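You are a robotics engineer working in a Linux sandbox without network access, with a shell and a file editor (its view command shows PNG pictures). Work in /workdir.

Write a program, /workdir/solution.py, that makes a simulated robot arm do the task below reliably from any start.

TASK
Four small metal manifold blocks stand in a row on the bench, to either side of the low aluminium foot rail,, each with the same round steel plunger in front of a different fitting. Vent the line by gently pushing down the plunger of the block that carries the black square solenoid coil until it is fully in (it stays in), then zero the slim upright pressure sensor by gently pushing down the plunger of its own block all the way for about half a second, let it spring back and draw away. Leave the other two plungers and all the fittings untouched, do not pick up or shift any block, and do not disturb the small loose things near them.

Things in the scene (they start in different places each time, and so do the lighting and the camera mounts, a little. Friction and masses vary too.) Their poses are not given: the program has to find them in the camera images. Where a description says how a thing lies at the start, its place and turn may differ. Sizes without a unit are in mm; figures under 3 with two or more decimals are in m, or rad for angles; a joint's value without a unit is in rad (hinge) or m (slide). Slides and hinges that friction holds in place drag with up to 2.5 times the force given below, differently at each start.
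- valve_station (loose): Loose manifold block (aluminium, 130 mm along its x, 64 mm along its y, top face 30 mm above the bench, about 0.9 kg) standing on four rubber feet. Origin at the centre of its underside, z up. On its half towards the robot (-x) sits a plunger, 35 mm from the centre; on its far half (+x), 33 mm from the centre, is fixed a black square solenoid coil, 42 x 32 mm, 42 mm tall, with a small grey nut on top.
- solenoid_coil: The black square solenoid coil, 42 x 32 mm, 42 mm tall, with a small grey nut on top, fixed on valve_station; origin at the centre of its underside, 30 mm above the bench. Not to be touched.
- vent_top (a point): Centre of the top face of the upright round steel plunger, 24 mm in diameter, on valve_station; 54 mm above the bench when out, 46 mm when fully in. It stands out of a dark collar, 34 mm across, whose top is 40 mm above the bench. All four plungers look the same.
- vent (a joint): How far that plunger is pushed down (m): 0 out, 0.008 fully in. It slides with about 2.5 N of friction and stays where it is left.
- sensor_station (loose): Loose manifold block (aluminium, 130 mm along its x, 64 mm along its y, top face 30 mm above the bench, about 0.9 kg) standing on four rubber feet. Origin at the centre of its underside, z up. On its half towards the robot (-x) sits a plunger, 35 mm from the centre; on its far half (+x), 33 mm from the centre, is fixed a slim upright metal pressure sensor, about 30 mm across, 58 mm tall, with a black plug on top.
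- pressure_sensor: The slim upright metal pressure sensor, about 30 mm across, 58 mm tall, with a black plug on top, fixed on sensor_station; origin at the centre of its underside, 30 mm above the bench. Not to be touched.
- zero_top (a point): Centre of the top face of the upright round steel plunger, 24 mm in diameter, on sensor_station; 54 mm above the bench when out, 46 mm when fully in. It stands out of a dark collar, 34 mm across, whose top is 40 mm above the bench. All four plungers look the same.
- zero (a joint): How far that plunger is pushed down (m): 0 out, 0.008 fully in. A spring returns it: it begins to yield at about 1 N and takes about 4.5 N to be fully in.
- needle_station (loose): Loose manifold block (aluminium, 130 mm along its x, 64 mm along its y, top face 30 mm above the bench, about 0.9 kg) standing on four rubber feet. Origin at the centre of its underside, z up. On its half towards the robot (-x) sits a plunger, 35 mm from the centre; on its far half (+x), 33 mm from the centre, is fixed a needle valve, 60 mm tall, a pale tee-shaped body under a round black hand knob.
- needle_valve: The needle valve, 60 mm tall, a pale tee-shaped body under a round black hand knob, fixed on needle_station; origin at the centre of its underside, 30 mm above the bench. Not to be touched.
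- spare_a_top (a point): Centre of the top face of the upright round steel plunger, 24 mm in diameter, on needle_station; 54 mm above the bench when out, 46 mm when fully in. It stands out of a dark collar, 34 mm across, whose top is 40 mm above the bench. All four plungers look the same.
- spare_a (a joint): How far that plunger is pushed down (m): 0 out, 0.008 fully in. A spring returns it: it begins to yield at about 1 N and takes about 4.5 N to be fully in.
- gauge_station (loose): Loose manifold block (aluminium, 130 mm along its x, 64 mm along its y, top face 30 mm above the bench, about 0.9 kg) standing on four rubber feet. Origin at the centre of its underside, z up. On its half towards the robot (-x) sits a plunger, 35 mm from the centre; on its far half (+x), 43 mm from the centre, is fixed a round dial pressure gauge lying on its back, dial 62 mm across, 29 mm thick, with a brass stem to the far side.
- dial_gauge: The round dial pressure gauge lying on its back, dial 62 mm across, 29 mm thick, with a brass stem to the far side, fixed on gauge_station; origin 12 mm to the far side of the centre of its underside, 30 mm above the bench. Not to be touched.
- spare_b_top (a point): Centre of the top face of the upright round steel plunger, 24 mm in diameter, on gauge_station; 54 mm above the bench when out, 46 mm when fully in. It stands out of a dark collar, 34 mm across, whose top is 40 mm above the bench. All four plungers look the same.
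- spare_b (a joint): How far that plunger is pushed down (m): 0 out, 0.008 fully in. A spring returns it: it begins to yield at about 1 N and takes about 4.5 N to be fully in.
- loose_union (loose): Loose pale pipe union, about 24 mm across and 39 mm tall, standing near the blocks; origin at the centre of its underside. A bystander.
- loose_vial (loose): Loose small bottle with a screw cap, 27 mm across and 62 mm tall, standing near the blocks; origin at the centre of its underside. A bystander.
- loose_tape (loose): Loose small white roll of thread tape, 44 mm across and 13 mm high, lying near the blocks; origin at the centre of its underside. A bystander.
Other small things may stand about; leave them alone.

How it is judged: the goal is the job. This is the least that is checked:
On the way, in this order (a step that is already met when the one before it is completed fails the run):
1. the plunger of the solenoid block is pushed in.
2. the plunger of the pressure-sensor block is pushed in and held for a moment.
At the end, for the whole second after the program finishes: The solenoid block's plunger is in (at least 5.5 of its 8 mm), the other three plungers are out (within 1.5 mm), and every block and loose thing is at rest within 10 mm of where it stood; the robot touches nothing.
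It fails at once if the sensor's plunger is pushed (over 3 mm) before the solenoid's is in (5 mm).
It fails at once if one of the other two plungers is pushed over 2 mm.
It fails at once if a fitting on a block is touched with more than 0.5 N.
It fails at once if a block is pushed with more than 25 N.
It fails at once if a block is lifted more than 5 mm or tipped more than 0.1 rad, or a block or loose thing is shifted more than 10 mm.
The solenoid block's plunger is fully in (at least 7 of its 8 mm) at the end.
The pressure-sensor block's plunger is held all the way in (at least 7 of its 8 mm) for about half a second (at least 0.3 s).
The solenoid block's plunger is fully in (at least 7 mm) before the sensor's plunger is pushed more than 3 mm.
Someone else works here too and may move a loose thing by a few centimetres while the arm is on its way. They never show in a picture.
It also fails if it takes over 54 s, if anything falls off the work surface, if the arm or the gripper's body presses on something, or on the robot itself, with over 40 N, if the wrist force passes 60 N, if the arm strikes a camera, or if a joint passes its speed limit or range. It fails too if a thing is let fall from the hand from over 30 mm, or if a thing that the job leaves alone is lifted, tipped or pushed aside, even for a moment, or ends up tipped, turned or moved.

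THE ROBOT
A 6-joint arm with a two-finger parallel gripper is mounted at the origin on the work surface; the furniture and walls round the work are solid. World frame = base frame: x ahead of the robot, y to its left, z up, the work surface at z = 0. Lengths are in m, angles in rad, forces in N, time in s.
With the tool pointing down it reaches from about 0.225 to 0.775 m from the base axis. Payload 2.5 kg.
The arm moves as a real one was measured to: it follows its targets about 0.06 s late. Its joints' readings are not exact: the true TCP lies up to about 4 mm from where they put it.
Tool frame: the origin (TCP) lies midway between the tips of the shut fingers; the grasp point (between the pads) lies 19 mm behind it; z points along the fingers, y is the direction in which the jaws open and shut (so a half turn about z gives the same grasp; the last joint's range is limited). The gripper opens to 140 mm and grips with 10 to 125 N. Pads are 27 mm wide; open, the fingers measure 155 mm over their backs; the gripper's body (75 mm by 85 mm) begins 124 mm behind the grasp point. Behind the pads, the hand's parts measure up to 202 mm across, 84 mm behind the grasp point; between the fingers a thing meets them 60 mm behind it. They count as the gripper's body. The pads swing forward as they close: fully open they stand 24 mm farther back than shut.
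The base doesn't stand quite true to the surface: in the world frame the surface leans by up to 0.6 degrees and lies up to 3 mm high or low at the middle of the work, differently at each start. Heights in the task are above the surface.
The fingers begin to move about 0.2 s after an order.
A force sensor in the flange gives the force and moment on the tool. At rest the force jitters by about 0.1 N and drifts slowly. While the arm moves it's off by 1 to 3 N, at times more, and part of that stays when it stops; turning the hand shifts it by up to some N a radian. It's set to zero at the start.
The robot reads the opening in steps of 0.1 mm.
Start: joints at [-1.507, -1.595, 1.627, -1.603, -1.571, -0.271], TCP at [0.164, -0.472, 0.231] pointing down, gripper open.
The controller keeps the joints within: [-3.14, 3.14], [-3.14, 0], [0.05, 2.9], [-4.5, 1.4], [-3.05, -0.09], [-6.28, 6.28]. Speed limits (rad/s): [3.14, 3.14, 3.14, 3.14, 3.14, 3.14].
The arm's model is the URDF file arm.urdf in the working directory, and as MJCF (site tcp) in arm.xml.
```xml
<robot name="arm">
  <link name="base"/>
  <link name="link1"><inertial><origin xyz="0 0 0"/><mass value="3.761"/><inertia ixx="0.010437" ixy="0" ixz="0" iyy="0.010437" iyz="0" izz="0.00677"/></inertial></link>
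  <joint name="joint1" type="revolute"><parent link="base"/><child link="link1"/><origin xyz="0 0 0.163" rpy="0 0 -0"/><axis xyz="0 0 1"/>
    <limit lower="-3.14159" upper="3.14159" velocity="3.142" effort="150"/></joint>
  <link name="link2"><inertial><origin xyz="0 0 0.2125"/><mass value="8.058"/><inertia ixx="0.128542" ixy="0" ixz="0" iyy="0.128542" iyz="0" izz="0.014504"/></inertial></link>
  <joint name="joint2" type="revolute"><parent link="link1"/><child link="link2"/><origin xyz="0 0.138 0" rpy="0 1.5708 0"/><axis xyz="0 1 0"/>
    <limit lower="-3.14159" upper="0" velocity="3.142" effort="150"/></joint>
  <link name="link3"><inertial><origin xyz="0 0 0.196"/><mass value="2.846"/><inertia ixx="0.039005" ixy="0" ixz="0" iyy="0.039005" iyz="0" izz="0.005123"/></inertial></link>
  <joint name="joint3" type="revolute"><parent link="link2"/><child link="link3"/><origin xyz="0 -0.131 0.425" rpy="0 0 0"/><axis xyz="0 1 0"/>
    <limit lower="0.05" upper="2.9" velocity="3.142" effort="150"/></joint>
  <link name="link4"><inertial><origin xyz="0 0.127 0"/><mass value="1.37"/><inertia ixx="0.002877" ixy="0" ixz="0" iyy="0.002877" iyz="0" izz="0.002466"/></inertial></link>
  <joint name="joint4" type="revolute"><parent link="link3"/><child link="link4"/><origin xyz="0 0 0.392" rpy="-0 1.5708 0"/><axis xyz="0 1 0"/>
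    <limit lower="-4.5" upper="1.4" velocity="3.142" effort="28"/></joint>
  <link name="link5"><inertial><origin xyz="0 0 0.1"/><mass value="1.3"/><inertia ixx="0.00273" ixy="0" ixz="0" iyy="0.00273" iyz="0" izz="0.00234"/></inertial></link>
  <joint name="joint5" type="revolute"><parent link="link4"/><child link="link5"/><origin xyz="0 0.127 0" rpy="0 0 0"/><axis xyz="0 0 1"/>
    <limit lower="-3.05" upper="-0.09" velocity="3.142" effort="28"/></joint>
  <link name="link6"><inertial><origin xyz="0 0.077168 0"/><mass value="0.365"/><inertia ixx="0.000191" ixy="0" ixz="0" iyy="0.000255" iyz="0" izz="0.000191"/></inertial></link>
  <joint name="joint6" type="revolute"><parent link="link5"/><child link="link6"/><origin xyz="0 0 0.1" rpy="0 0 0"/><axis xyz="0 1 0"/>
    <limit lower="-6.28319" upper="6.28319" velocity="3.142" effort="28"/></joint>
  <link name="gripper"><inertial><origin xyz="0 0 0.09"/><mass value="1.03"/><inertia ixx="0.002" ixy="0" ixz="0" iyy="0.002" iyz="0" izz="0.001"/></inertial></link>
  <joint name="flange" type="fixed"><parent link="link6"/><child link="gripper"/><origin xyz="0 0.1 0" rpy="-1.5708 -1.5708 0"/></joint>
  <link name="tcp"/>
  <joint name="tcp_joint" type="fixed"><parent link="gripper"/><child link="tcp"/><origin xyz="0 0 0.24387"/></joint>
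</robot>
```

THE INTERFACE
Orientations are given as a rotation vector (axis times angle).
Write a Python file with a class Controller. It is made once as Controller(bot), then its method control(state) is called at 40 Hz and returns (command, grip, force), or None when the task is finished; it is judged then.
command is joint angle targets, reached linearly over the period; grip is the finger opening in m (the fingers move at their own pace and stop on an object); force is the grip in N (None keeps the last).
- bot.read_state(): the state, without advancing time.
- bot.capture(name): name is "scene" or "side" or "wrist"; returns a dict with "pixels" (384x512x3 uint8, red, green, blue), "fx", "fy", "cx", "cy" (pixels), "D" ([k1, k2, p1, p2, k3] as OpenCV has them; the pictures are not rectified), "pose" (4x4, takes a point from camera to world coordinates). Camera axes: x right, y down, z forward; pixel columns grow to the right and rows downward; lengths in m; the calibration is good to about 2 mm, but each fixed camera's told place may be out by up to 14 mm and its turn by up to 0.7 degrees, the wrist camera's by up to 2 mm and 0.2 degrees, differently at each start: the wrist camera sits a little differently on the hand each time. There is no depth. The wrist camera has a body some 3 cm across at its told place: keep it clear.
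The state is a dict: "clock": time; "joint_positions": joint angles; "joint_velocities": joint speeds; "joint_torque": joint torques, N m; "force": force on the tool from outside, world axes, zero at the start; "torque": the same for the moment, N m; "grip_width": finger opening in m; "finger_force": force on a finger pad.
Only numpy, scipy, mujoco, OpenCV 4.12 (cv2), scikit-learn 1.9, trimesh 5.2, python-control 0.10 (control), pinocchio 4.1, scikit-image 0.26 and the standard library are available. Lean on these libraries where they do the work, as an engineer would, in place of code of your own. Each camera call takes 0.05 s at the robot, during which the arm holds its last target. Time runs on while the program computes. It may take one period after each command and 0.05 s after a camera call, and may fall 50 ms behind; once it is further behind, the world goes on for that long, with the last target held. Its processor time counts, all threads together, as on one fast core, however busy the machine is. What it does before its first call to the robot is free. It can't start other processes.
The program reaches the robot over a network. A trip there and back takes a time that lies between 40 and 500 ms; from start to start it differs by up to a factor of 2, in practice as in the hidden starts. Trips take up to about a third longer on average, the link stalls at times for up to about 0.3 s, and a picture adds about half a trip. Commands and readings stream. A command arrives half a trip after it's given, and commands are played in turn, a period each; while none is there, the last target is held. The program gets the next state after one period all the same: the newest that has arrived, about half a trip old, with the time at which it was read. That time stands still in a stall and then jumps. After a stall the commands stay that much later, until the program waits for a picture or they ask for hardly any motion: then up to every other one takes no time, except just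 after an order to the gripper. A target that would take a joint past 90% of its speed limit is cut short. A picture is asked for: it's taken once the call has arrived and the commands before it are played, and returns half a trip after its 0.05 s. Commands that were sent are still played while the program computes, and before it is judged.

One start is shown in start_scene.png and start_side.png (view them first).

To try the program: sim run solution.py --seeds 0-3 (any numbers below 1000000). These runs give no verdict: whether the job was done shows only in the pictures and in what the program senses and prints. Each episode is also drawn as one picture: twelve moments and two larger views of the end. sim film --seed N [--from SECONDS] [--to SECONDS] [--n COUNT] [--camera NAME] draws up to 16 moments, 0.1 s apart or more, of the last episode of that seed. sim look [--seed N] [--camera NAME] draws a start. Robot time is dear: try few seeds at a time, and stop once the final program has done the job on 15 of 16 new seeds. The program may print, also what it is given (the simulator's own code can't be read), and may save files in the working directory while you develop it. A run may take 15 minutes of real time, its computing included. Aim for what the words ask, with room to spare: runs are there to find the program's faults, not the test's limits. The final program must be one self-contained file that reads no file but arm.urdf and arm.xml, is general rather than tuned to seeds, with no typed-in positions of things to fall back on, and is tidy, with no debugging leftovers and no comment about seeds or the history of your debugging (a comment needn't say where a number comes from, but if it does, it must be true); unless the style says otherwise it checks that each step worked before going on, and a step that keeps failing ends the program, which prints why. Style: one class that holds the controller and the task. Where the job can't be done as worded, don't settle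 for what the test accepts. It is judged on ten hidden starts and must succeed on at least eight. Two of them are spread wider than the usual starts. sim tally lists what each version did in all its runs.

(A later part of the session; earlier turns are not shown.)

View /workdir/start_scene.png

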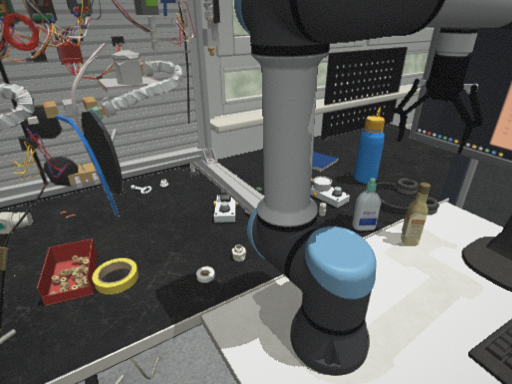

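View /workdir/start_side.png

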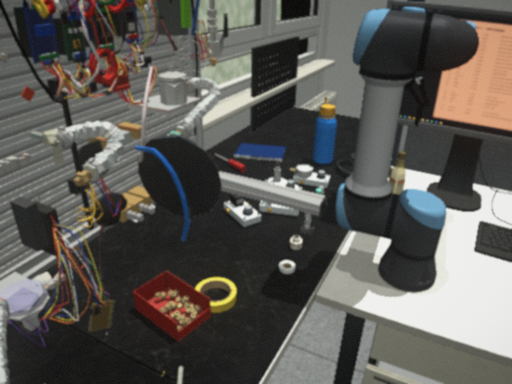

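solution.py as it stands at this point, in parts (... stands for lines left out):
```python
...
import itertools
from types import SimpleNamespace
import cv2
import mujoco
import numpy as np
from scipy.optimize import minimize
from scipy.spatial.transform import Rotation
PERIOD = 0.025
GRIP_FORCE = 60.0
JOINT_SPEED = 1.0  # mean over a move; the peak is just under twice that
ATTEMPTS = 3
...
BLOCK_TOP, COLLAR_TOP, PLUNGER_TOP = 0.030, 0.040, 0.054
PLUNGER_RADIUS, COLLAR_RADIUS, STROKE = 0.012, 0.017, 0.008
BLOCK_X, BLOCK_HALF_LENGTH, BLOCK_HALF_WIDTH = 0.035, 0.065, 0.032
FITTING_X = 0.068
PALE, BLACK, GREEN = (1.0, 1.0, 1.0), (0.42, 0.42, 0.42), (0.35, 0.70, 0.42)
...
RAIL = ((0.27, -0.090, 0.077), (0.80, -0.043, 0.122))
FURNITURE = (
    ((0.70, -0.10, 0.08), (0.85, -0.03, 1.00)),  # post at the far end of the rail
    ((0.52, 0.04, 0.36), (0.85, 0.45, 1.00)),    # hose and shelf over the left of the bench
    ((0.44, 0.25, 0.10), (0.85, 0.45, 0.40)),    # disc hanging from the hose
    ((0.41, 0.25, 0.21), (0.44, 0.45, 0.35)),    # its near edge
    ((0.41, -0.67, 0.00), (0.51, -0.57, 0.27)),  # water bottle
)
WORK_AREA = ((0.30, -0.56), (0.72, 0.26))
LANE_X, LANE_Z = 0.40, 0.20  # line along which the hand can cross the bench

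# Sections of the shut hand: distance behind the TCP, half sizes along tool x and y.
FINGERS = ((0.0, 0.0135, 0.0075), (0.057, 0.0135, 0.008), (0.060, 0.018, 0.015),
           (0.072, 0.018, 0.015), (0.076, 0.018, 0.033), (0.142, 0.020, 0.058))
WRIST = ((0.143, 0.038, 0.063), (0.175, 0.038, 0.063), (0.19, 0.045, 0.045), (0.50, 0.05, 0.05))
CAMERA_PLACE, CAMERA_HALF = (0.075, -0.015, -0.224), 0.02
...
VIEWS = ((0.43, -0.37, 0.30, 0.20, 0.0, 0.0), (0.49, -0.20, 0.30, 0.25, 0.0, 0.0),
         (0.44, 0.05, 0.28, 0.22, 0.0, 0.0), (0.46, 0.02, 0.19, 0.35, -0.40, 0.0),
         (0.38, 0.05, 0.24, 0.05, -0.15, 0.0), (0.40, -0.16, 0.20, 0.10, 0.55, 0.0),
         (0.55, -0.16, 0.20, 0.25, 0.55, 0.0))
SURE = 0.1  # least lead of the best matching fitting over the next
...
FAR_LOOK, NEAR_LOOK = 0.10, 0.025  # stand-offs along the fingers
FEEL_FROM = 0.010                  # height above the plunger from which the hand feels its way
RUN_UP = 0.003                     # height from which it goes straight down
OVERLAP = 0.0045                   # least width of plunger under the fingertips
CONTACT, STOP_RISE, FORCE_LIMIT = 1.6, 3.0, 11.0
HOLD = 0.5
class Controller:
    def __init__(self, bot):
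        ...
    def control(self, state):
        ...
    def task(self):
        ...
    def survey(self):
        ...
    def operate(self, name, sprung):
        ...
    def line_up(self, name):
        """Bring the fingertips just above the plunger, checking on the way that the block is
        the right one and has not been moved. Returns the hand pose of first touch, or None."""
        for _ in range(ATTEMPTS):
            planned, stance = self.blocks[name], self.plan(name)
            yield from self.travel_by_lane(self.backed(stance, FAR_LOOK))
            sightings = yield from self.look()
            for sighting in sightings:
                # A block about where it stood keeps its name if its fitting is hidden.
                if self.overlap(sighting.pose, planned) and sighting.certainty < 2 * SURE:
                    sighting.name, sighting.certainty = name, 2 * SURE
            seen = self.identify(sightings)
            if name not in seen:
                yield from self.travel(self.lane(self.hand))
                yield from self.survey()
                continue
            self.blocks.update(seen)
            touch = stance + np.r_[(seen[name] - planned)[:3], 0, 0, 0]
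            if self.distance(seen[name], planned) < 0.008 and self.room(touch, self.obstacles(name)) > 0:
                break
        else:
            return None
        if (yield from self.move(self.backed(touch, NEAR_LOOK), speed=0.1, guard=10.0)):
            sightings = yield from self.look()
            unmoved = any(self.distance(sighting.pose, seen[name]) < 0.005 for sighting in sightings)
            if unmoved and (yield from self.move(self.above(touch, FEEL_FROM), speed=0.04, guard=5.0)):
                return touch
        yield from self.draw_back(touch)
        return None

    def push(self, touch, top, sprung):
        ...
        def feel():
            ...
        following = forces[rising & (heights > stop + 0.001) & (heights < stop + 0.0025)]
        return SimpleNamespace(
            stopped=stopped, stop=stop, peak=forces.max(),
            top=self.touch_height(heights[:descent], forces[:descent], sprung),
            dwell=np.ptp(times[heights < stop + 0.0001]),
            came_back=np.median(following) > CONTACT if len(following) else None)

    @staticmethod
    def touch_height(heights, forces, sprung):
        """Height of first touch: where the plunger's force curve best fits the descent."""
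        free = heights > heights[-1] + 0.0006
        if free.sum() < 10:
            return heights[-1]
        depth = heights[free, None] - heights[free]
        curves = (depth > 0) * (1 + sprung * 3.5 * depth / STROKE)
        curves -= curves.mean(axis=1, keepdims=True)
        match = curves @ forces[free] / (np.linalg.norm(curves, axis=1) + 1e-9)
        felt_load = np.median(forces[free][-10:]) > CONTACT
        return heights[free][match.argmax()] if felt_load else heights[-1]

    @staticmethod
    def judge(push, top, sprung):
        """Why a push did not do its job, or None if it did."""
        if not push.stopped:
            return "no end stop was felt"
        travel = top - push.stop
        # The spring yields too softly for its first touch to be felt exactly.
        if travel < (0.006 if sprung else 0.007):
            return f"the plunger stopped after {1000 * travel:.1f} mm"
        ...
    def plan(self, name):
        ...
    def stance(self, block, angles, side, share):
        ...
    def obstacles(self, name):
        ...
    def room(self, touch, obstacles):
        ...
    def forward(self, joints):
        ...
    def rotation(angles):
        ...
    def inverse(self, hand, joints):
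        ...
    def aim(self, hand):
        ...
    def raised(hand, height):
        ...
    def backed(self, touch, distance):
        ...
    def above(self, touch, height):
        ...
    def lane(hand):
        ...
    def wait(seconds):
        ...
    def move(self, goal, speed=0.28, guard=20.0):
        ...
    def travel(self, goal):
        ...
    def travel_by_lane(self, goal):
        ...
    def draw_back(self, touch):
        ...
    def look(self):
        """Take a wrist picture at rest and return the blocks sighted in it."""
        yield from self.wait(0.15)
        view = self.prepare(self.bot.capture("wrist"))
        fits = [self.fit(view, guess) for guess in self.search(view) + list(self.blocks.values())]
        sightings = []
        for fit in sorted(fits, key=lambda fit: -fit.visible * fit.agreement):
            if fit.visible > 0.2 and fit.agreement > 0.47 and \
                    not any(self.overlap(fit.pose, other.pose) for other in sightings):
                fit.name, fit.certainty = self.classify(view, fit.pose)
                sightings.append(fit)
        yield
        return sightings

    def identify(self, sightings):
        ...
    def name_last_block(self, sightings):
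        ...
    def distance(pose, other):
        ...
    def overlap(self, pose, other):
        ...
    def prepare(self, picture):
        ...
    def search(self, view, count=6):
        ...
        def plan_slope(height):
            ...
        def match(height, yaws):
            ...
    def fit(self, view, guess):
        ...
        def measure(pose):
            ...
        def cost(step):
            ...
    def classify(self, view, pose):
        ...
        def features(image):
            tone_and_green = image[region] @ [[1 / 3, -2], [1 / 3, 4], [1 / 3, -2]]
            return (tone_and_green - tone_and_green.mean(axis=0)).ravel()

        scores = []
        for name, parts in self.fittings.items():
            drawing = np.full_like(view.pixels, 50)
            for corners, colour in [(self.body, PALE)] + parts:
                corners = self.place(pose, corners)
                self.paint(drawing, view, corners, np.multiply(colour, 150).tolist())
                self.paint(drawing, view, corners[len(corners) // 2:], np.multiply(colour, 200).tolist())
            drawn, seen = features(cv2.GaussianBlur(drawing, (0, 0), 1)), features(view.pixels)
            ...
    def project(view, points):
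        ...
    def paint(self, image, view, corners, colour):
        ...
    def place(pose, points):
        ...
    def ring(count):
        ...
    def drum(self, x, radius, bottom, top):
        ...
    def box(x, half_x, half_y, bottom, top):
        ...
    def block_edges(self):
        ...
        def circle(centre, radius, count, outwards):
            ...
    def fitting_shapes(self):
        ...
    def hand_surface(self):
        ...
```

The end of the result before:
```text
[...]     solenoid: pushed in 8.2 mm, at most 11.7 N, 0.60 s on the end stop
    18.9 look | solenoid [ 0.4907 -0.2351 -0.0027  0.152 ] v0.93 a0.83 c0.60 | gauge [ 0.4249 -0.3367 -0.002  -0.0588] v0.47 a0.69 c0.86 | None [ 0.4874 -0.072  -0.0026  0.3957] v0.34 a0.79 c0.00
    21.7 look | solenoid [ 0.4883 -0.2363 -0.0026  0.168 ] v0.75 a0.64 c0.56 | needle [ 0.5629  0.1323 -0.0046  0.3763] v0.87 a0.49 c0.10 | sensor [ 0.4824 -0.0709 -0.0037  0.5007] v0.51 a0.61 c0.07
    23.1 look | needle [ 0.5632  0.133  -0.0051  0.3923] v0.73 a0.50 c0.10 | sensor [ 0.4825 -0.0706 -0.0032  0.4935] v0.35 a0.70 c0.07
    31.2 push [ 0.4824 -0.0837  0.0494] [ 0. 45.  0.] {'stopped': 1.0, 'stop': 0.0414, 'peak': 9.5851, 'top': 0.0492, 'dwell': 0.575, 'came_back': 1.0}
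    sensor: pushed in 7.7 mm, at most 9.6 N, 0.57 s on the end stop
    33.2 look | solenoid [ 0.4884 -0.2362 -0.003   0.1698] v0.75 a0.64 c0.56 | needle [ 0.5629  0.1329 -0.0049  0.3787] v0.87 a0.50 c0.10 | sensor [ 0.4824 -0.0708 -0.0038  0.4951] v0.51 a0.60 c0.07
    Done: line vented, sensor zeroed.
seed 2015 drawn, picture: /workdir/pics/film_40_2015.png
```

```bash
cd /workdir; python - <<'E'
s=open('solution.py').read()
def rep(a,b):
    global s
    assert s.count(a)==1,a
    s=s.replace(a,b)
rep("LANE_X, LANE_Z = 0.40, 0.20","LANE_X, LANE_Z = 0.40, 0.17")
rep("fit.agreement > 0.47","fit.agreement > 0.43")
rep('''            unmoved = any(self.distance(sighting.pose, seen[name]) < 0.005 for sighting in sightings)
''','''            unmoved = any(self.same_place(sighting.pose, seen[name]) for sighting in sightings)
''')
rep('''            if self.distance(seen[name], planned) < 0.008 and self.room(touch, self.obstacles(name)) > 0:
''','''            if self.same_place(seen[name], planned) and self.room(touch, self.obstacles(name)) > 0:
''')
rep('''    @staticmethod
    def distance(pose, other):
        return np.linalg.norm((pose - other)[:2])
''','''    def same_place(self, pose, other):
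        """Whether two poses agree, given that the camera judges depth less well than bearing."""
        shift = (pose - other)[:3] @ self.rotation(self.hand[3:])
        return np.hypot(shift[0], shift[1]) < 0.006 and abs(shift[2]) < 0.012
''')
open('solution.py','w').write(s)
E
OMP_NUM_THREADS=1 python dev/mc.py | head -n -8; awk 'length>104' solution.py; sed -n 1,235p solution.py
```

```text
NOWAY (207, 'sensor', array([ 0.534, -0.064,  0.   , -0.025]))
NOWAY (319, 'sensor', array([ 0.545, -0.064,  0.   ,  0.432]))
NOWAY (433, 'solenoid', array([ 0.59 , -0.065,  0.   , -0.586]))
NOWAY (485, 'solenoid', array([ 0.537, -0.065,  0.   , -0.171]))
(35, 'sensor', array([ 0.635,  0.019,  0.   , -0.619])) [40.  0.  0.] room 1.00 [np.float64(0.006348865707870601), 2, 159]
(60, 'solenoid', array([ 0.638, -0.055,  0.   ,  0.063])) [ 30. -35.   0.] room 0.68 [np.float64(0.0), 2, 69]
(60, 'sensor', array([ 0.471, -0.054,  0.   , -0.552])) [ 20. -45.   0.] room 0.95 [np.float64(0.0), 2, 12]
(201, 'sensor', array([ 0.638,  0.058,  0.   , -0.014])) [40.  0.  0.] room 1.00 [np.float64(0.004089451269029319), 2, 111]
(222, 'solenoid', array([ 0.607, -0.049,  0.   , -0.521])) [ 30. -35.   0.] room 1.00 [np.float64(0.0038300442999739492), 2, 75]
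(222, 'sensor', array([0.484, 0.095, 0.   , 0.276])) [  5.   0. -90.] room 1.00 [np.float64(0.0063547171228517385), 2, 12]
(309, 'solenoid', array([0.634, 0.134, 0.   , 0.401])) [40.  0.  0.] room 1.00 [np.float64(0.007231137853702058), 2, 96]
(393, 'solenoid', array([ 0.634,  0.024,  0.   , -0.038])) [40.  0.  0.] room 1.00 [np.float64(0.007260890917933062), 2, 129]
(439, 'sensor', array([0.633, 0.062, 0.   , 0.526])) [40.  0.  0.] room 1.00 [np.float64(0.007706331678772801), 2, 102]
(452, 'solenoid', array([ 0.621, -0.055,  0.   ,  0.073])) [ 30. -35.   0.] room 0.66 [np.float64(0.0011502565585737035), 2, 75]
(452, 'sensor', array([ 0.573, -0.341,  0.   , -0.393])) [0. 0. 0.] room 1.00 [np.float64(0.0), 2, 12]
(554, 'solenoid', array([ 0.638,  0.034,  0.   , -0.528])) [40.  0.  0.] room 1.00 [np.float64(0.00450928723093289), 2, 138]
(554, 'sensor', array([ 0.537, -0.239,  0.   ,  0.507])) [0. 0. 0.] room 1.00 [np.float64(0.0050037403984782005), 2, 0]
(566, 'sensor', array([ 0.633,  0.119,  0.   , -0.401])) [40.  0.  0.] room 1.00 [np.float64(0.007573337847010027), 2, 120]
1200 1196 [-1.089 -2.086  0.757 -3.392 -2.407 -2.022] [ 0.371 -0.807  2.477 -1.137 -0.842  1.63 ] 1.893927832427309 0.4196164608001709 5.975
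                self.paint(drawing, view, corners[len(corners) // 2:], np.multiply(colour, 200).tolist())
"""Vent the line at the solenoid block, then zero the pressure sensor.

The wrist camera finds the blocks by their edges and tells them apart by their fittings.
Each plunger is pushed with the shut fingertips, the hand leaning as little as it can
while staying clear of the furniture and the fittings, until the wrist feels the end stop.

A block pose is [x, y, z, yaw] of the point on the bench under its plunger.
A hand pose is [x, y, z, lean, roll, yaw] of the TCP; with all angles zero the fingers
point down and the jaws lie along y. Lean tips the wrist towards -x, roll towards -y.
"""
import itertools
from types import SimpleNamespace

import cv2
import mujoco
import numpy as np
from scipy.optimize import minimize
from scipy.spatial.transform import Rotation

PERIOD = 0.025
GRIP_FORCE = 60.0
JOINT_SPEED = 1.0  # mean over a move; the peak is just under twice that
ATTEMPTS = 3

# Blocks.
BLOCK_TOP, COLLAR_TOP, PLUNGER_TOP = 0.030, 0.040, 0.054
PLUNGER_RADIUS, COLLAR_RADIUS, STROKE = 0.012, 0.017, 0.008
BLOCK_X, BLOCK_HALF_LENGTH, BLOCK_HALF_WIDTH = 0.035, 0.065, 0.032
FITTING_X = 0.068
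PALE, BLACK, GREEN = (1.0, 1.0, 1.0), (0.42, 0.42, 0.42), (0.35, 0.70, 0.42)

# Fixed furniture to keep clear of, as (low corner, high corner).
RAIL = ((0.27, -0.090, 0.077), (0.80, -0.043, 0.122))
FURNITURE = (
    ((0.70, -0.10, 0.08), (0.85, -0.03, 1.00)),  # post at the far end of the rail
    ((0.52, 0.04, 0.36), (0.85, 0.45, 1.00)),    # hose and shelf over the left of the bench
    ((0.44, 0.25, 0.10), (0.85, 0.45, 0.40)),    # disc hanging from the hose
    ((0.41, 0.25, 0.21), (0.44, 0.45, 0.35)),    # its near edge
    ((0.41, -0.67, 0.00), (0.51, -0.57, 0.27)),  # water bottle
)
WORK_AREA = ((0.30, -0.56), (0.72, 0.26))
LANE_X, LANE_Z = 0.40, 0.17  # line along which the hand can cross the bench

# Sections of the shut hand: distance behind the TCP, half sizes along tool x and y.
FINGERS = ((0.0, 0.0135, 0.0075), (0.057, 0.0135, 0.008), (0.060, 0.018, 0.015),
           (0.072, 0.018, 0.015), (0.076, 0.018, 0.033), (0.142, 0.020, 0.058))
WRIST = ((0.143, 0.038, 0.063), (0.175, 0.038, 0.063), (0.19, 0.045, 0.045), (0.50, 0.05, 0.05))
CAMERA_PLACE, CAMERA_HALF = (0.075, -0.015, -0.224), 0.02

# Hand poses for the survey. Those after the first three serve only while a block is missing.
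VIEWS = ((0.43, -0.37, 0.30, 0.20, 0.0, 0.0), (0.49, -0.20, 0.30, 0.25, 0.0, 0.0),
         (0.44, 0.05, 0.28, 0.22, 0.0, 0.0), (0.46, 0.02, 0.19, 0.35, -0.40, 0.0),
         (0.38, 0.05, 0.24, 0.05, -0.15, 0.0), (0.40, -0.16, 0.20, 0.10, 0.55, 0.0),
         (0.55, -0.16, 0.20, 0.25, 0.55, 0.0))
SURE = 0.1  # least lead of the best matching fitting over the next

# Pressing.
FAR_LOOK, NEAR_LOOK = 0.10, 0.025  # stand-offs along the fingers
FEEL_FROM = 0.010                  # height above the plunger from which the hand feels its way
RUN_UP = 0.003                     # height from which it goes straight down
OVERLAP = 0.0045                   # least width of plunger under the fingertips
CONTACT, STOP_RISE, FORCE_LIMIT = 1.6, 3.0, 11.0
HOLD = 0.5


class Controller:
    def __init__(self, bot):
        cv2.setNumThreads(1)
        self.model = mujoco.MjModel.from_xml_path("arm.xml")
        self.data = mujoco.MjData(self.model)
        self.body = self.box(BLOCK_X, BLOCK_HALF_LENGTH, BLOCK_HALF_WIDTH, 0.003, BLOCK_TOP)
        self.edges = self.block_edges()
        self.fittings = self.fitting_shapes()
        self.hand_points = self.hand_surface()
        self.blocks = {}
        self.bench_height = 0.0

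        self.bot = bot
        self.state = bot.read_state()
        self.joints = np.array(self.state["joint_positions"])
        position, rotation = self.forward(self.joints)
        roll, pitch, yaw = Rotation.from_matrix(rotation * [1, -1, -1]).as_euler("XYZ")
        self.hand = np.r_[position, -pitch, roll, yaw]
        self.steps = self.task()

    def control(self, state):
        self.state = state
        try:
            next(self.steps)
        except StopIteration:
            return None
        except RuntimeError as reason:
            print(f"Stopped: {reason}")
            return None
        return self.joints, 0.0, GRIP_FORCE

    # ---------------------------------------------------------------- the task

    def task(self):
        yield from self.survey()
        yield from self.operate("solenoid", sprung=False)
        yield from self.operate("sensor", sprung=True)
        print("Done: line vented, sensor zeroed.")

    def survey(self):
        """Look over the bench until all four blocks are identified."""
        sightings = []
        for count, view in enumerate(VIEWS, 1):
            yield from self.travel(np.array(view))
            sightings += yield from self.look()
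            self.blocks = self.identify(sightings)
            if count >= 3:
                self.name_last_block(sightings)
                if len(self.blocks) == len(self.fittings):
                    break
        for name in ("solenoid", "sensor"):
            if name not in self.blocks:
                raise RuntimeError(f"the {name} block was not found")
        self.bench_height = np.median([sighting.pose[2] for sighting in sightings])

    def operate(self, name, sprung):
        """Push the plunger of the named block fully in and draw away."""
        top = -np.inf  # TCP height at which the plunger was first felt
        for _ in range(ATTEMPTS):
            touch = yield from self.line_up(name)
            if touch is None:
                fault = "the hand could not be lined up with the block"
            else:
                push = yield from self.push(touch, top, sprung)
                # A plunger that stays in is met at full height only the first time.
                top = push.top if sprung else max(top, push.top)
                fault = self.judge(push, top, sprung)
                yield from self.draw_back(touch)
            if fault is None:
                print(f"{name}: pushed in {1000 * (top - push.stop):.1f} mm, "
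                      f"at most {push.peak:.1f} N, {push.dwell:.2f} s on the end stop")
                return
            print(f"{name}: {fault}")
        raise RuntimeError(f"the {name} plunger could not be pushed: {fault}")

    def line_up(self, name):
        """Bring the fingertips just above the plunger, checking on the way that the block is
        the right one and has not been moved. Returns the hand pose of first touch, or None."""
        for _ in range(ATTEMPTS):
            planned, stance = self.blocks[name], self.plan(name)
            yield from self.travel_by_lane(self.backed(stance, FAR_LOOK))
            sightings = yield from self.look()
            for sighting in sightings:
                # A block about where it stood keeps its name if its fitting is hidden.
                if self.overlap(sighting.pose, planned) and sighting.certainty < 2 * SURE:
                    sighting.name, sighting.certainty = name, 2 * SURE
            seen = self.identify(sightings)
            if name not in seen:
                yield from self.travel(self.lane(self.hand))
                yield from self.survey()
                continue
            self.blocks.update(seen)
            touch = stance + np.r_[(seen[name] - planned)[:3], 0, 0, 0]
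            if self.same_place(seen[name], planned) and self.room(touch, self.obstacles(name)) > 0:
                break
        else:
            return None
        if (yield from self.move(self.backed(touch, NEAR_LOOK), speed=0.1, guard=10.0)):
            sightings = yield from self.look()
            unmoved = any(self.same_place(sighting.pose, seen[name]) for sighting in sightings)
            if unmoved and (yield from self.move(self.above(touch, FEEL_FROM), speed=0.04, guard=5.0)):
                return touch
        yield from self.draw_back(touch)
        return None

    def push(self, touch, top, sprung):
        """Go down to the end stop, hold, and rise again. Returns what was felt."""
        yield from self.wait(0.3)
        rest = []
        for _ in range(8):
            rest.append(self.state["force"][2])
            yield
        felt = []  # rows of time, TCP height, upward force

        def feel():
            height = self.forward(self.state["joint_positions"])[0][2]
            felt.append((self.state["clock"], height, self.state["force"][2] - np.mean(rest)))
            return np.array(felt).T

        # Creep over the last part, and wait out link stalls, so that little motion
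        # is still on its way to the arm when the stop is felt.
        top, lift, stopped = max(top, touch[2]), FEEL_FROM, False
        while not stopped and lift > -STROKE - 0.005:
            times, heights, forces = feel()
            if forces[-3:].min() > CONTACT:
                top = max(top, heights[-1])
            sliding = forces[(heights > heights[-1] + 0.0006) & (heights < heights[-1] + 0.0025)]
            limit = FORCE_LIMIT
            if heights[-1] < top - 0.0045 and len(sliding) and np.median(sliding) > CONTACT:
                limit = min(limit, np.median(sliding) + STOP_RISE)
            stopped = forces[-2:].min() > limit
            stalled = len(times) > 3 and times[-1] == times[-4]
            if not stopped and not stalled:
                lift -= PERIOD * (0.007 if self.hand[2] > top - 0.0035 else 0.0015)
                self.aim(self.above(touch, lift))
            yield
        descent = len(felt)
        # The rest of the hold passes while the force builds up and the news travels.
        while stopped and self.state["clock"] < times[-1] + HOLD / 2:
            feel()
            yield
        for lift in np.arange(lift, FEEL_FROM, 0.012 * PERIOD):
            self.aim(self.above(touch, lift))
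            times, heights, forces = feel()
            yield

        stop = heights[descent - 1]
        rising = np.arange(len(felt)) >= descent
        following = forces[rising & (heights > stop + 0.001) & (heights < stop + 0.0025)]
        return SimpleNamespace(
            stopped=stopped, stop=stop, peak=forces.max(),
            top=self.touch_height(heights[:descent], forces[:descent], sprung),
            dwell=np.ptp(times[heights < stop + 0.0001]),
            came_back=np.median(following) > CONTACT if len(following) else None)

    @staticmethod
    def touch_height(heights, forces, sprung):
        """Height of first touch: where the plunger's force curve best fits the descent."""
        free = heights > heights[-1] + 0.0006
        if free.sum() < 10:
            return heights[-1]
        depth = heights[free, None] - heights[free]
        curves = (depth > 0) * (1 + sprung * 3.5 * depth / STROKE)
        curves -= curves.mean(axis=1, keepdims=True)
        match = curves @ forces[free] / (np.linalg.norm(curves, axis=1) + 1e-9)
        felt_load = np.median(forces[free][-10:]) > CONTACT
        return heights[free][match.argmax()] if felt_load else heights[-1]

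    @staticmethod
    def judge(push, top, sprung):
```

```bash
cd /workdir; python - <<'E'
s=open('solution.py').read()
def rep(a,b):
    global s
    assert s.count(a)==1,a
    s=s.replace(a,b)
rep('''            for sighting in sightings:
                # A block about where it stood keeps its name if its fitting is hidden.
                if self.overlap(sighting.pose, planned) and sighting.certainty < 2 * SURE:
                    sighting.name, sighting.certainty = name, 2 * SURE
''','''            for sighting in sightings:
                # A poorly seen fitting overrules nothing: the block about where the wanted
                # one stood keeps its name, and any other such sighting is ignored.
                if sighting.certainty < 2 * SURE:
                    sighting.name = name
                    sighting.certainty = 2 * SURE if self.overlap(sighting.pose, planned) else 0.0
''')
rep('''                self.paint(drawing, view, corners, np.multiply(colour, 150).tolist())
                self.paint(drawing, view, corners[len(corners) // 2:], np.multiply(colour, 200).tolist())
''','''                top_face = corners[len(corners) // 2:]
                self.paint(drawing, view, corners, np.multiply(colour, 150).tolist())
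                self.paint(drawing, view, top_face, np.multiply(colour, 200).tolist())
''')
rep("CONTACT, STOP_RISE, FORCE_LIMIT = 1.6, 3.0, 11.0\nHOLD = 0.5\n","""CONTACT = 1.6                      # force that shows the plunger is touched
STOP_RISE = 3.0                    # rise over the sliding force that shows the end stop
FORCE_LIMIT = 11.0                 # force at which the descent ends in any case
HOLD = 0.5                         # time on the end stop
""")
open('solution.py','w').write(s)
E
sim run solution.py --seeds 3000-3005 | grep -v drawn
```

```text
seed 3000: ran (30.16 s, 1.97 s of it while the program computed)
  peaks (forces smoothed over 0.04 s; joint_speed as a share of its limit): {'wrist_N': 11.94, 'joint_speed': 0.43}
  printed:
    solenoid: pushed in 8.3 mm, at most 11.9 N, 0.60 s on the end stop
    sensor: pushed in 8.3 mm, at most 8.8 N, 0.60 s on the end stop
    Done: line vented, sensor zeroed.
seed 3001: ran (30.86 s, 1.97 s of it while the program computed)
  peaks (forces smoothed over 0.04 s; joint_speed as a share of its limit): {'wrist_N': 10.56, 'joint_speed': 0.43}
  printed:
    solenoid: pushed in 8.2 mm, at most 7.6 N, 0.62 s on the end stop
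    sensor: pushed in 8.2 mm, at most 10.1 N, 0.50 s on the end stop
    Done: line vented, sensor zeroed.
seed 3002: ran (34.41 s, 2.24 s of it while the program computed)
  peaks (forces smoothed over 0.04 s; joint_speed as a share of its limit): {'wrist_N': 11.87, 'joint_speed': 0.58}
  printed:
    solenoid: pushed in 8.3 mm, at most 11.6 N, 0.55 s on the end stop
    sensor: pushed in 8.7 mm, at most 8.7 N, 0.49 s on the end stop
    Done: line vented, sensor zeroed.
seed 3003: ran (30.75 s, 1.99 s of it while the program computed)
  peaks (forces smoothed over 0.04 s; joint_speed as a share of its limit): {'wrist_N': 13.01, 'joint_speed': 0.43}
  printed:
    solenoid: pushed in 8.1 mm, at most 11.4 N, 0.57 s on the end stop
    sensor: pushed in 8.4 mm, at most 8.3 N, 0.50 s on the end stop
    Done: line vented, sensor zeroed.
seed 3004: ran (33.05 s, 1.77 s of it while the program computed)
  peaks (forces smoothed over 0.04 s; joint_speed as a share of its limit): {'wrist_N': 10.75, 'joint_speed': 0.45}
  printed:
    solenoid: pushed in 8.4 mm, at most 9.1 N, 0.55 s on the end stop
    sensor: pushed in 8.2 mm, at most 8.5 N, 0.61 s on the end stop
    Done: line vented, sensor zeroed.
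seed 3005: ran (30.09 s, 1.96 s of it while the program computed)
  peaks (forces smoothed over 0.04 s; joint_speed as a share of its limit): {'wrist_N': 11.0, 'joint_speed': 0.5}
  printed:
    solenoid: pushed in 8.6 mm, at most 11.4 N, 0.52 s on the end stop
    sensor: pushed in 8.3 mm, at most 9.1 N, 0.55 s on the end stop
    Done: line vented, sensor zeroed.
6 run
```

```bash
cd /workdir; sim run solution.py --seeds 3006-3010 | grep -v drawn; sim run solution.py --seeds 3011-3015 | grep -v drawn; sim tally | tail -4; python - <<'E'
import cv2,glob,numpy as np
I=[]
for s in range(3000,3016):
    m=cv2.resize(cv2.imread(glob.glob('pics/film_*_%d.png'%s)[0])[675:,:600],(420,315),interpolation=cv2.INTER_AREA);cv2.putText(m,str(s),(340,20),0,.7,(0,255,255),2);I.append(m)
cv2.imwrite('dev/a.png',np.vstack([np.hstack(I[i:i+4]) for i in range(0,16,4)]))
E
```

View /workdir/dev/a.png

```text
seed 3006: ran (31.62 s, 2.1 s of it while the program computed)
  peaks (forces smoothed over 0.04 s; joint_speed as a share of its limit): {'wrist_N': 10.77, 'joint_speed': 0.43}
  printed:
    solenoid: pushed in 8.3 mm, at most 10.4 N, 0.64 s on the end stop
    sensor: pushed in 8.6 mm, at most 9.8 N, 0.55 s on the end stop
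    Done: line vented, sensor zeroed.
seed 3007: ran (32.79 s, 2.12 s of it while the program computed)
  peaks (forces smoothed over 0.04 s; joint_speed as a share of its limit): {'wrist_N': 12.23, 'joint_speed': 0.58}
  printed:
    solenoid: pushed in 8.2 mm, at most 11.5 N, 0.57 s on the end stop
    sensor: pushed in 8.6 mm, at most 10.5 N, 0.57 s on the end stop
    Done: line vented, sensor zeroed.
seed 3008: ran (32.02 s, 1.96 s of it while the program computed)
  peaks (forces smoothed over 0.04 s; joint_speed as a share of its limit): {'wrist_N': 11.87, 'joint_speed': 0.54}
  printed:
    solenoid: pushed in 8.4 mm, at most 10.8 N, 0.55 s on the end stop
    sensor: pushed in 8.4 mm, at most 8.7 N, 0.52 s on the end stop
    Done: line vented, sensor zeroed.
seed 3009: ran (31.33 s, 2.03 s of it while the program computed)
  peaks (forces smoothed over 0.04 s; joint_speed as a share of its limit): {'wrist_N': 11.56, 'joint_speed': 0.59}
  printed:
    solenoid: pushed in 8.2 mm, at most 11.6 N, 0.55 s on the end stop
    sensor: pushed in 8.3 mm, at most 9.6 N, 0.57 s on the end stop
    Done: line vented, sensor zeroed.
seed 3010: ran (30.61 s, 2.05 s of it while the program computed)
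  peaks (forces smoothed over 0.04 s; joint_speed as a share of its limit): {'wrist_N': 11.62, 'joint_speed': 0.43}
  printed:
    solenoid: pushed in 8.3 mm, at most 10.7 N, 0.57 s on the end stop
    sensor: pushed in 8.4 mm, at most 10.0 N, 0.52 s on the end stop
    Done: line vented, sensor zeroed.
5 run
seed 3011: ran (34.42 s, 2.06 s of it while the program computed)
  peaks (forces smoothed over 0.04 s; joint_speed as a share of its limit): {'wrist_N': 12.51, 'joint_speed': 0.6}
  printed:
    solenoid: pushed in 8.5 mm, at most 11.9 N, 0.57 s on the end stop
    sensor: pushed in 6.7 mm, at most 9.2 N, 0.57 s on the end stop
    Done: line vented, sensor zeroed.
seed 3012: ran (29.7 s, 2.1 s of it while the program computed)
  peaks (forces smoothed over 0.04 s; joint_speed as a share of its limit): {'wrist_N': 10.43, 'joint_speed': 0.43}
  printed:
    solenoid: pushed in 8.2 mm, at most 9.5 N, 0.52 s on the end stop
    sensor: pushed in 8.2 mm, at most 8.8 N, 0.55 s on the end stop
    Done: line vented, sensor zeroed.
seed 3013: ran (31.36 s, 2.47 s of it while the program computed)
  peaks (forces smoothed over 0.04 s; joint_speed as a share of its limit): {'wrist_N': 10.78, 'joint_speed': 0.56}
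  printed:
    solenoid: pushed in 8.1 mm, at most 8.8 N, 0.58 s on the end stop
    sensor: pushed in 8.0 mm, at most 9.7 N, 0.70 s on the end stop
    Done: line vented, sensor zeroed.
seed 3014: ran (31.67 s, 2.42 s of it while the program computed)
  peaks (forces smoothed over 0.04 s; joint_speed as a share of its limit): {'wrist_N': 9.82, 'joint_speed': 0.46}
  printed:
    solenoid: pushed in 8.2 mm, at most 9.2 N, 0.54 s on the end stop
    sensor: pushed in 8.5 mm, at most 8.7 N, 0.57 s on the end stop
    Done: line vented, sensor zeroed.
seed 3015: ran (30.04 s, 2.01 s of it while the program computed)
  peaks (forces smoothed over 0.04 s; joint_speed as a share of its limit): {'wrist_N': 8.8, 'joint_speed': 0.43}
  printed:
    solenoid: pushed in 8.2 mm, at most 7.9 N, 0.57 s on the end stop
    sensor: pushed in 8.3 mm, at most 8.5 N, 0.53 s on the end stop
    Done: line vented, sensor zeroed.
5 run
version 11, solution.py: 16 runs, on seeds 2000-2015; peak wrist force 14 N, highest fall 0 mm, largest shift of a thing to be left alone 0 mm
version 12, dev/w.py: 2 runs, on seeds 2011,2015; peak wrist force 3 N, highest fall 0 mm, largest shift of a thing to be left alone 0 mm
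version 13, dev/w.py: 2 runs, on seeds 2011,2015; peak wrist force 12 N, highest fall 0 mm, largest shift of a thing to be left alone 0 mm
version 14, solution.py as it stands: 16 runs, on seeds 3000-3015; peak wrist force 13 N, highest fall 0 mm, largest shift of a thing to be left alone 0 mm
```

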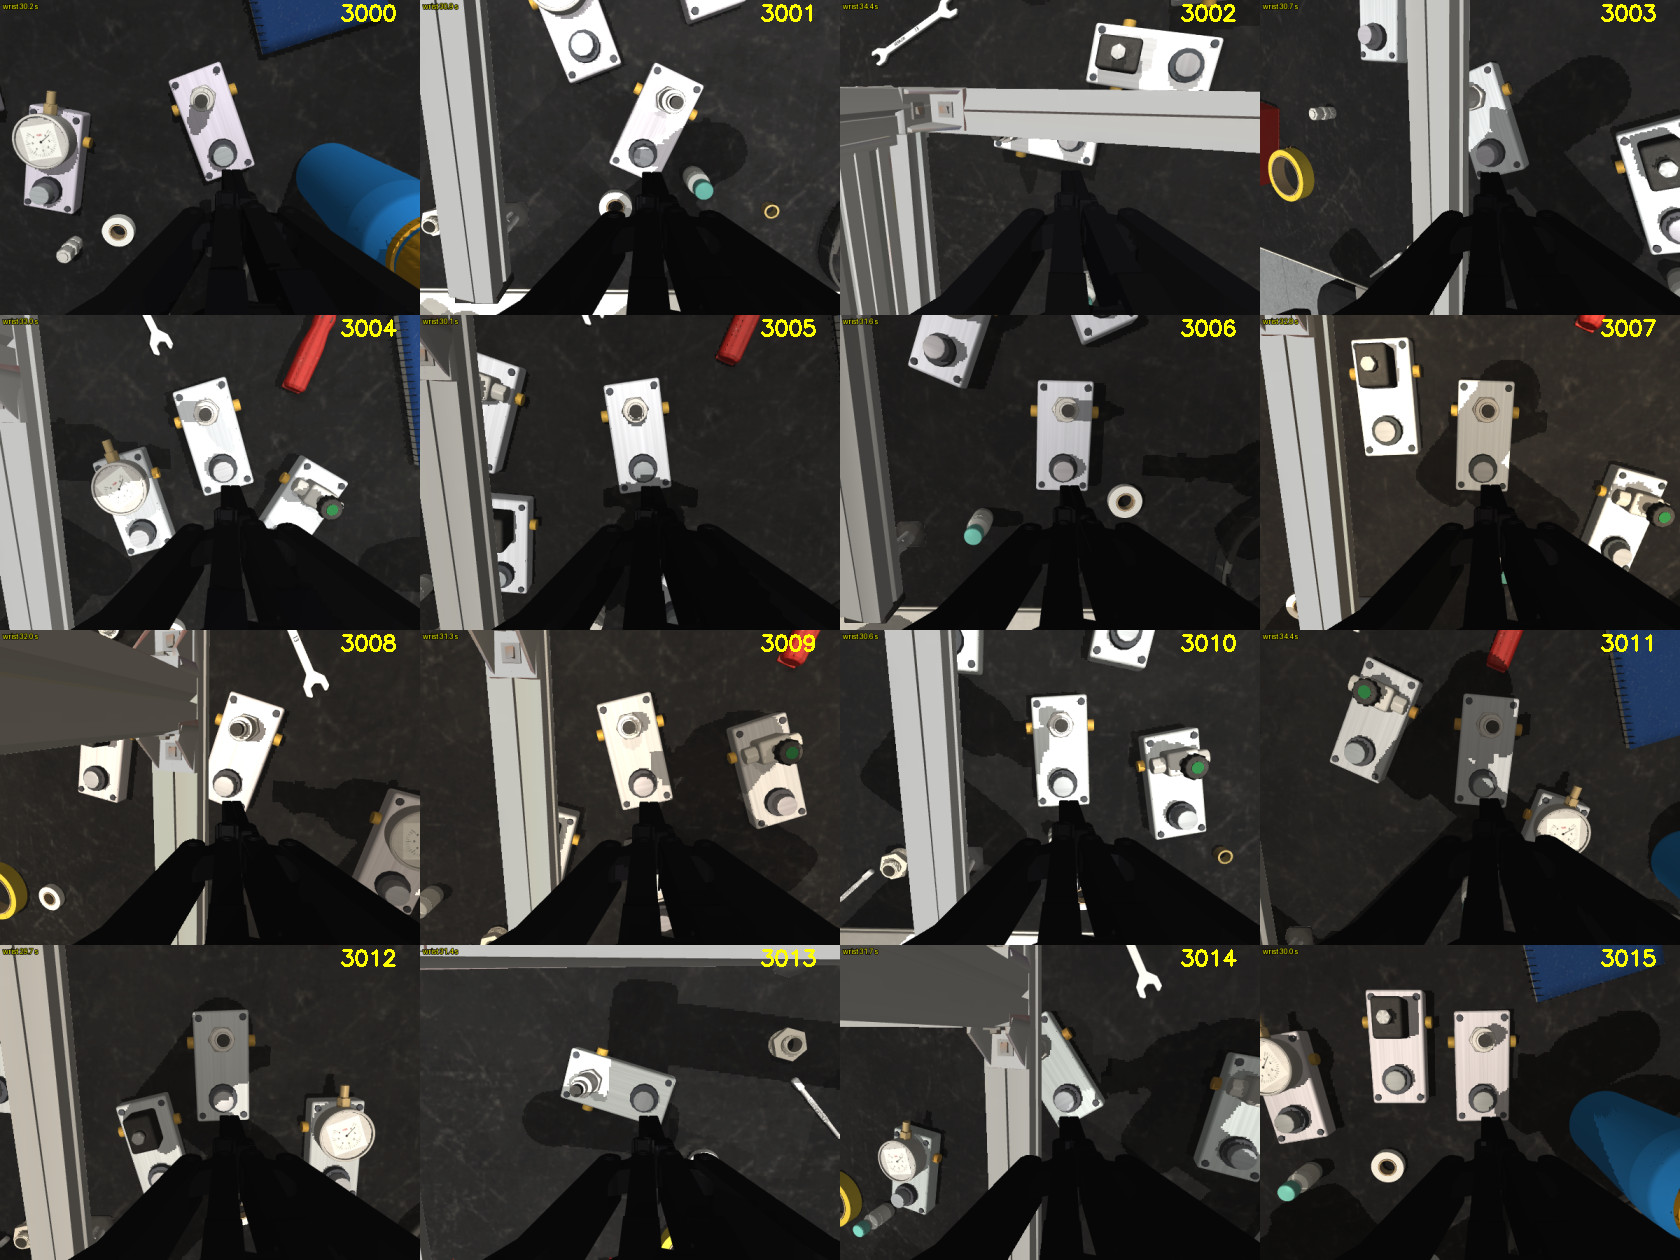

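```bash
cd /workdir; sim film --seed 3002 --from 1.7 --to 5.3 --n 9 --camera wrist; sim film --seed 3014 --from 1.7 --to 5.3 --n 9 --camera wrist; python -c "
import cv2,glob,os,numpy as np
cv2.imwrite('dev/a.png',np.vstack([cv2.imread(max(glob.glob('pics/part_*_%d.png'%s),key=os.path.getmtime)) for s in (3002,3014)]))"; python -m pyflakes solution.py 2>/dev/null; grep -n -i -e seed -e debug -e pickle solution.py
```

View /workdir/dev/a.png

```text
picture: /workdir/pics/part_3_3002.png
picture: /workdir/pics/part_4_3014.png
```

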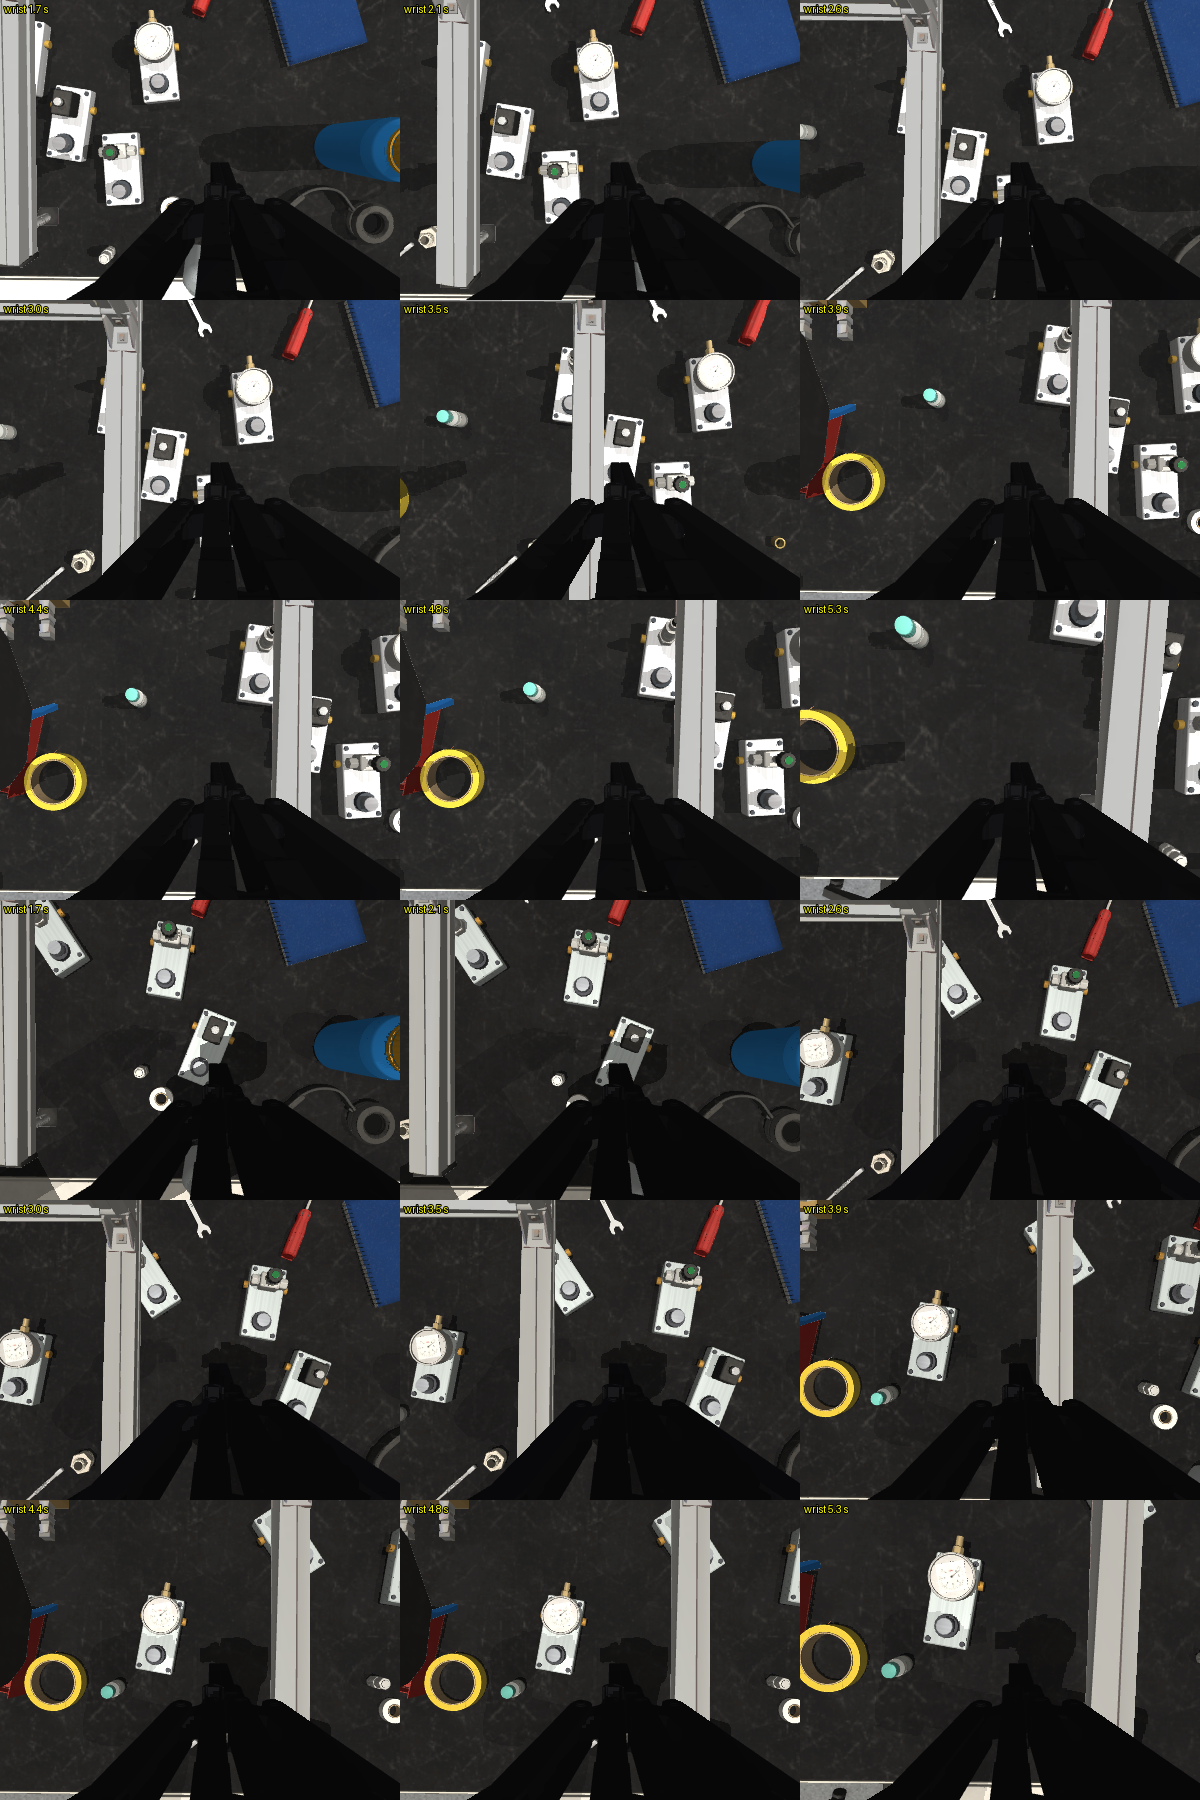

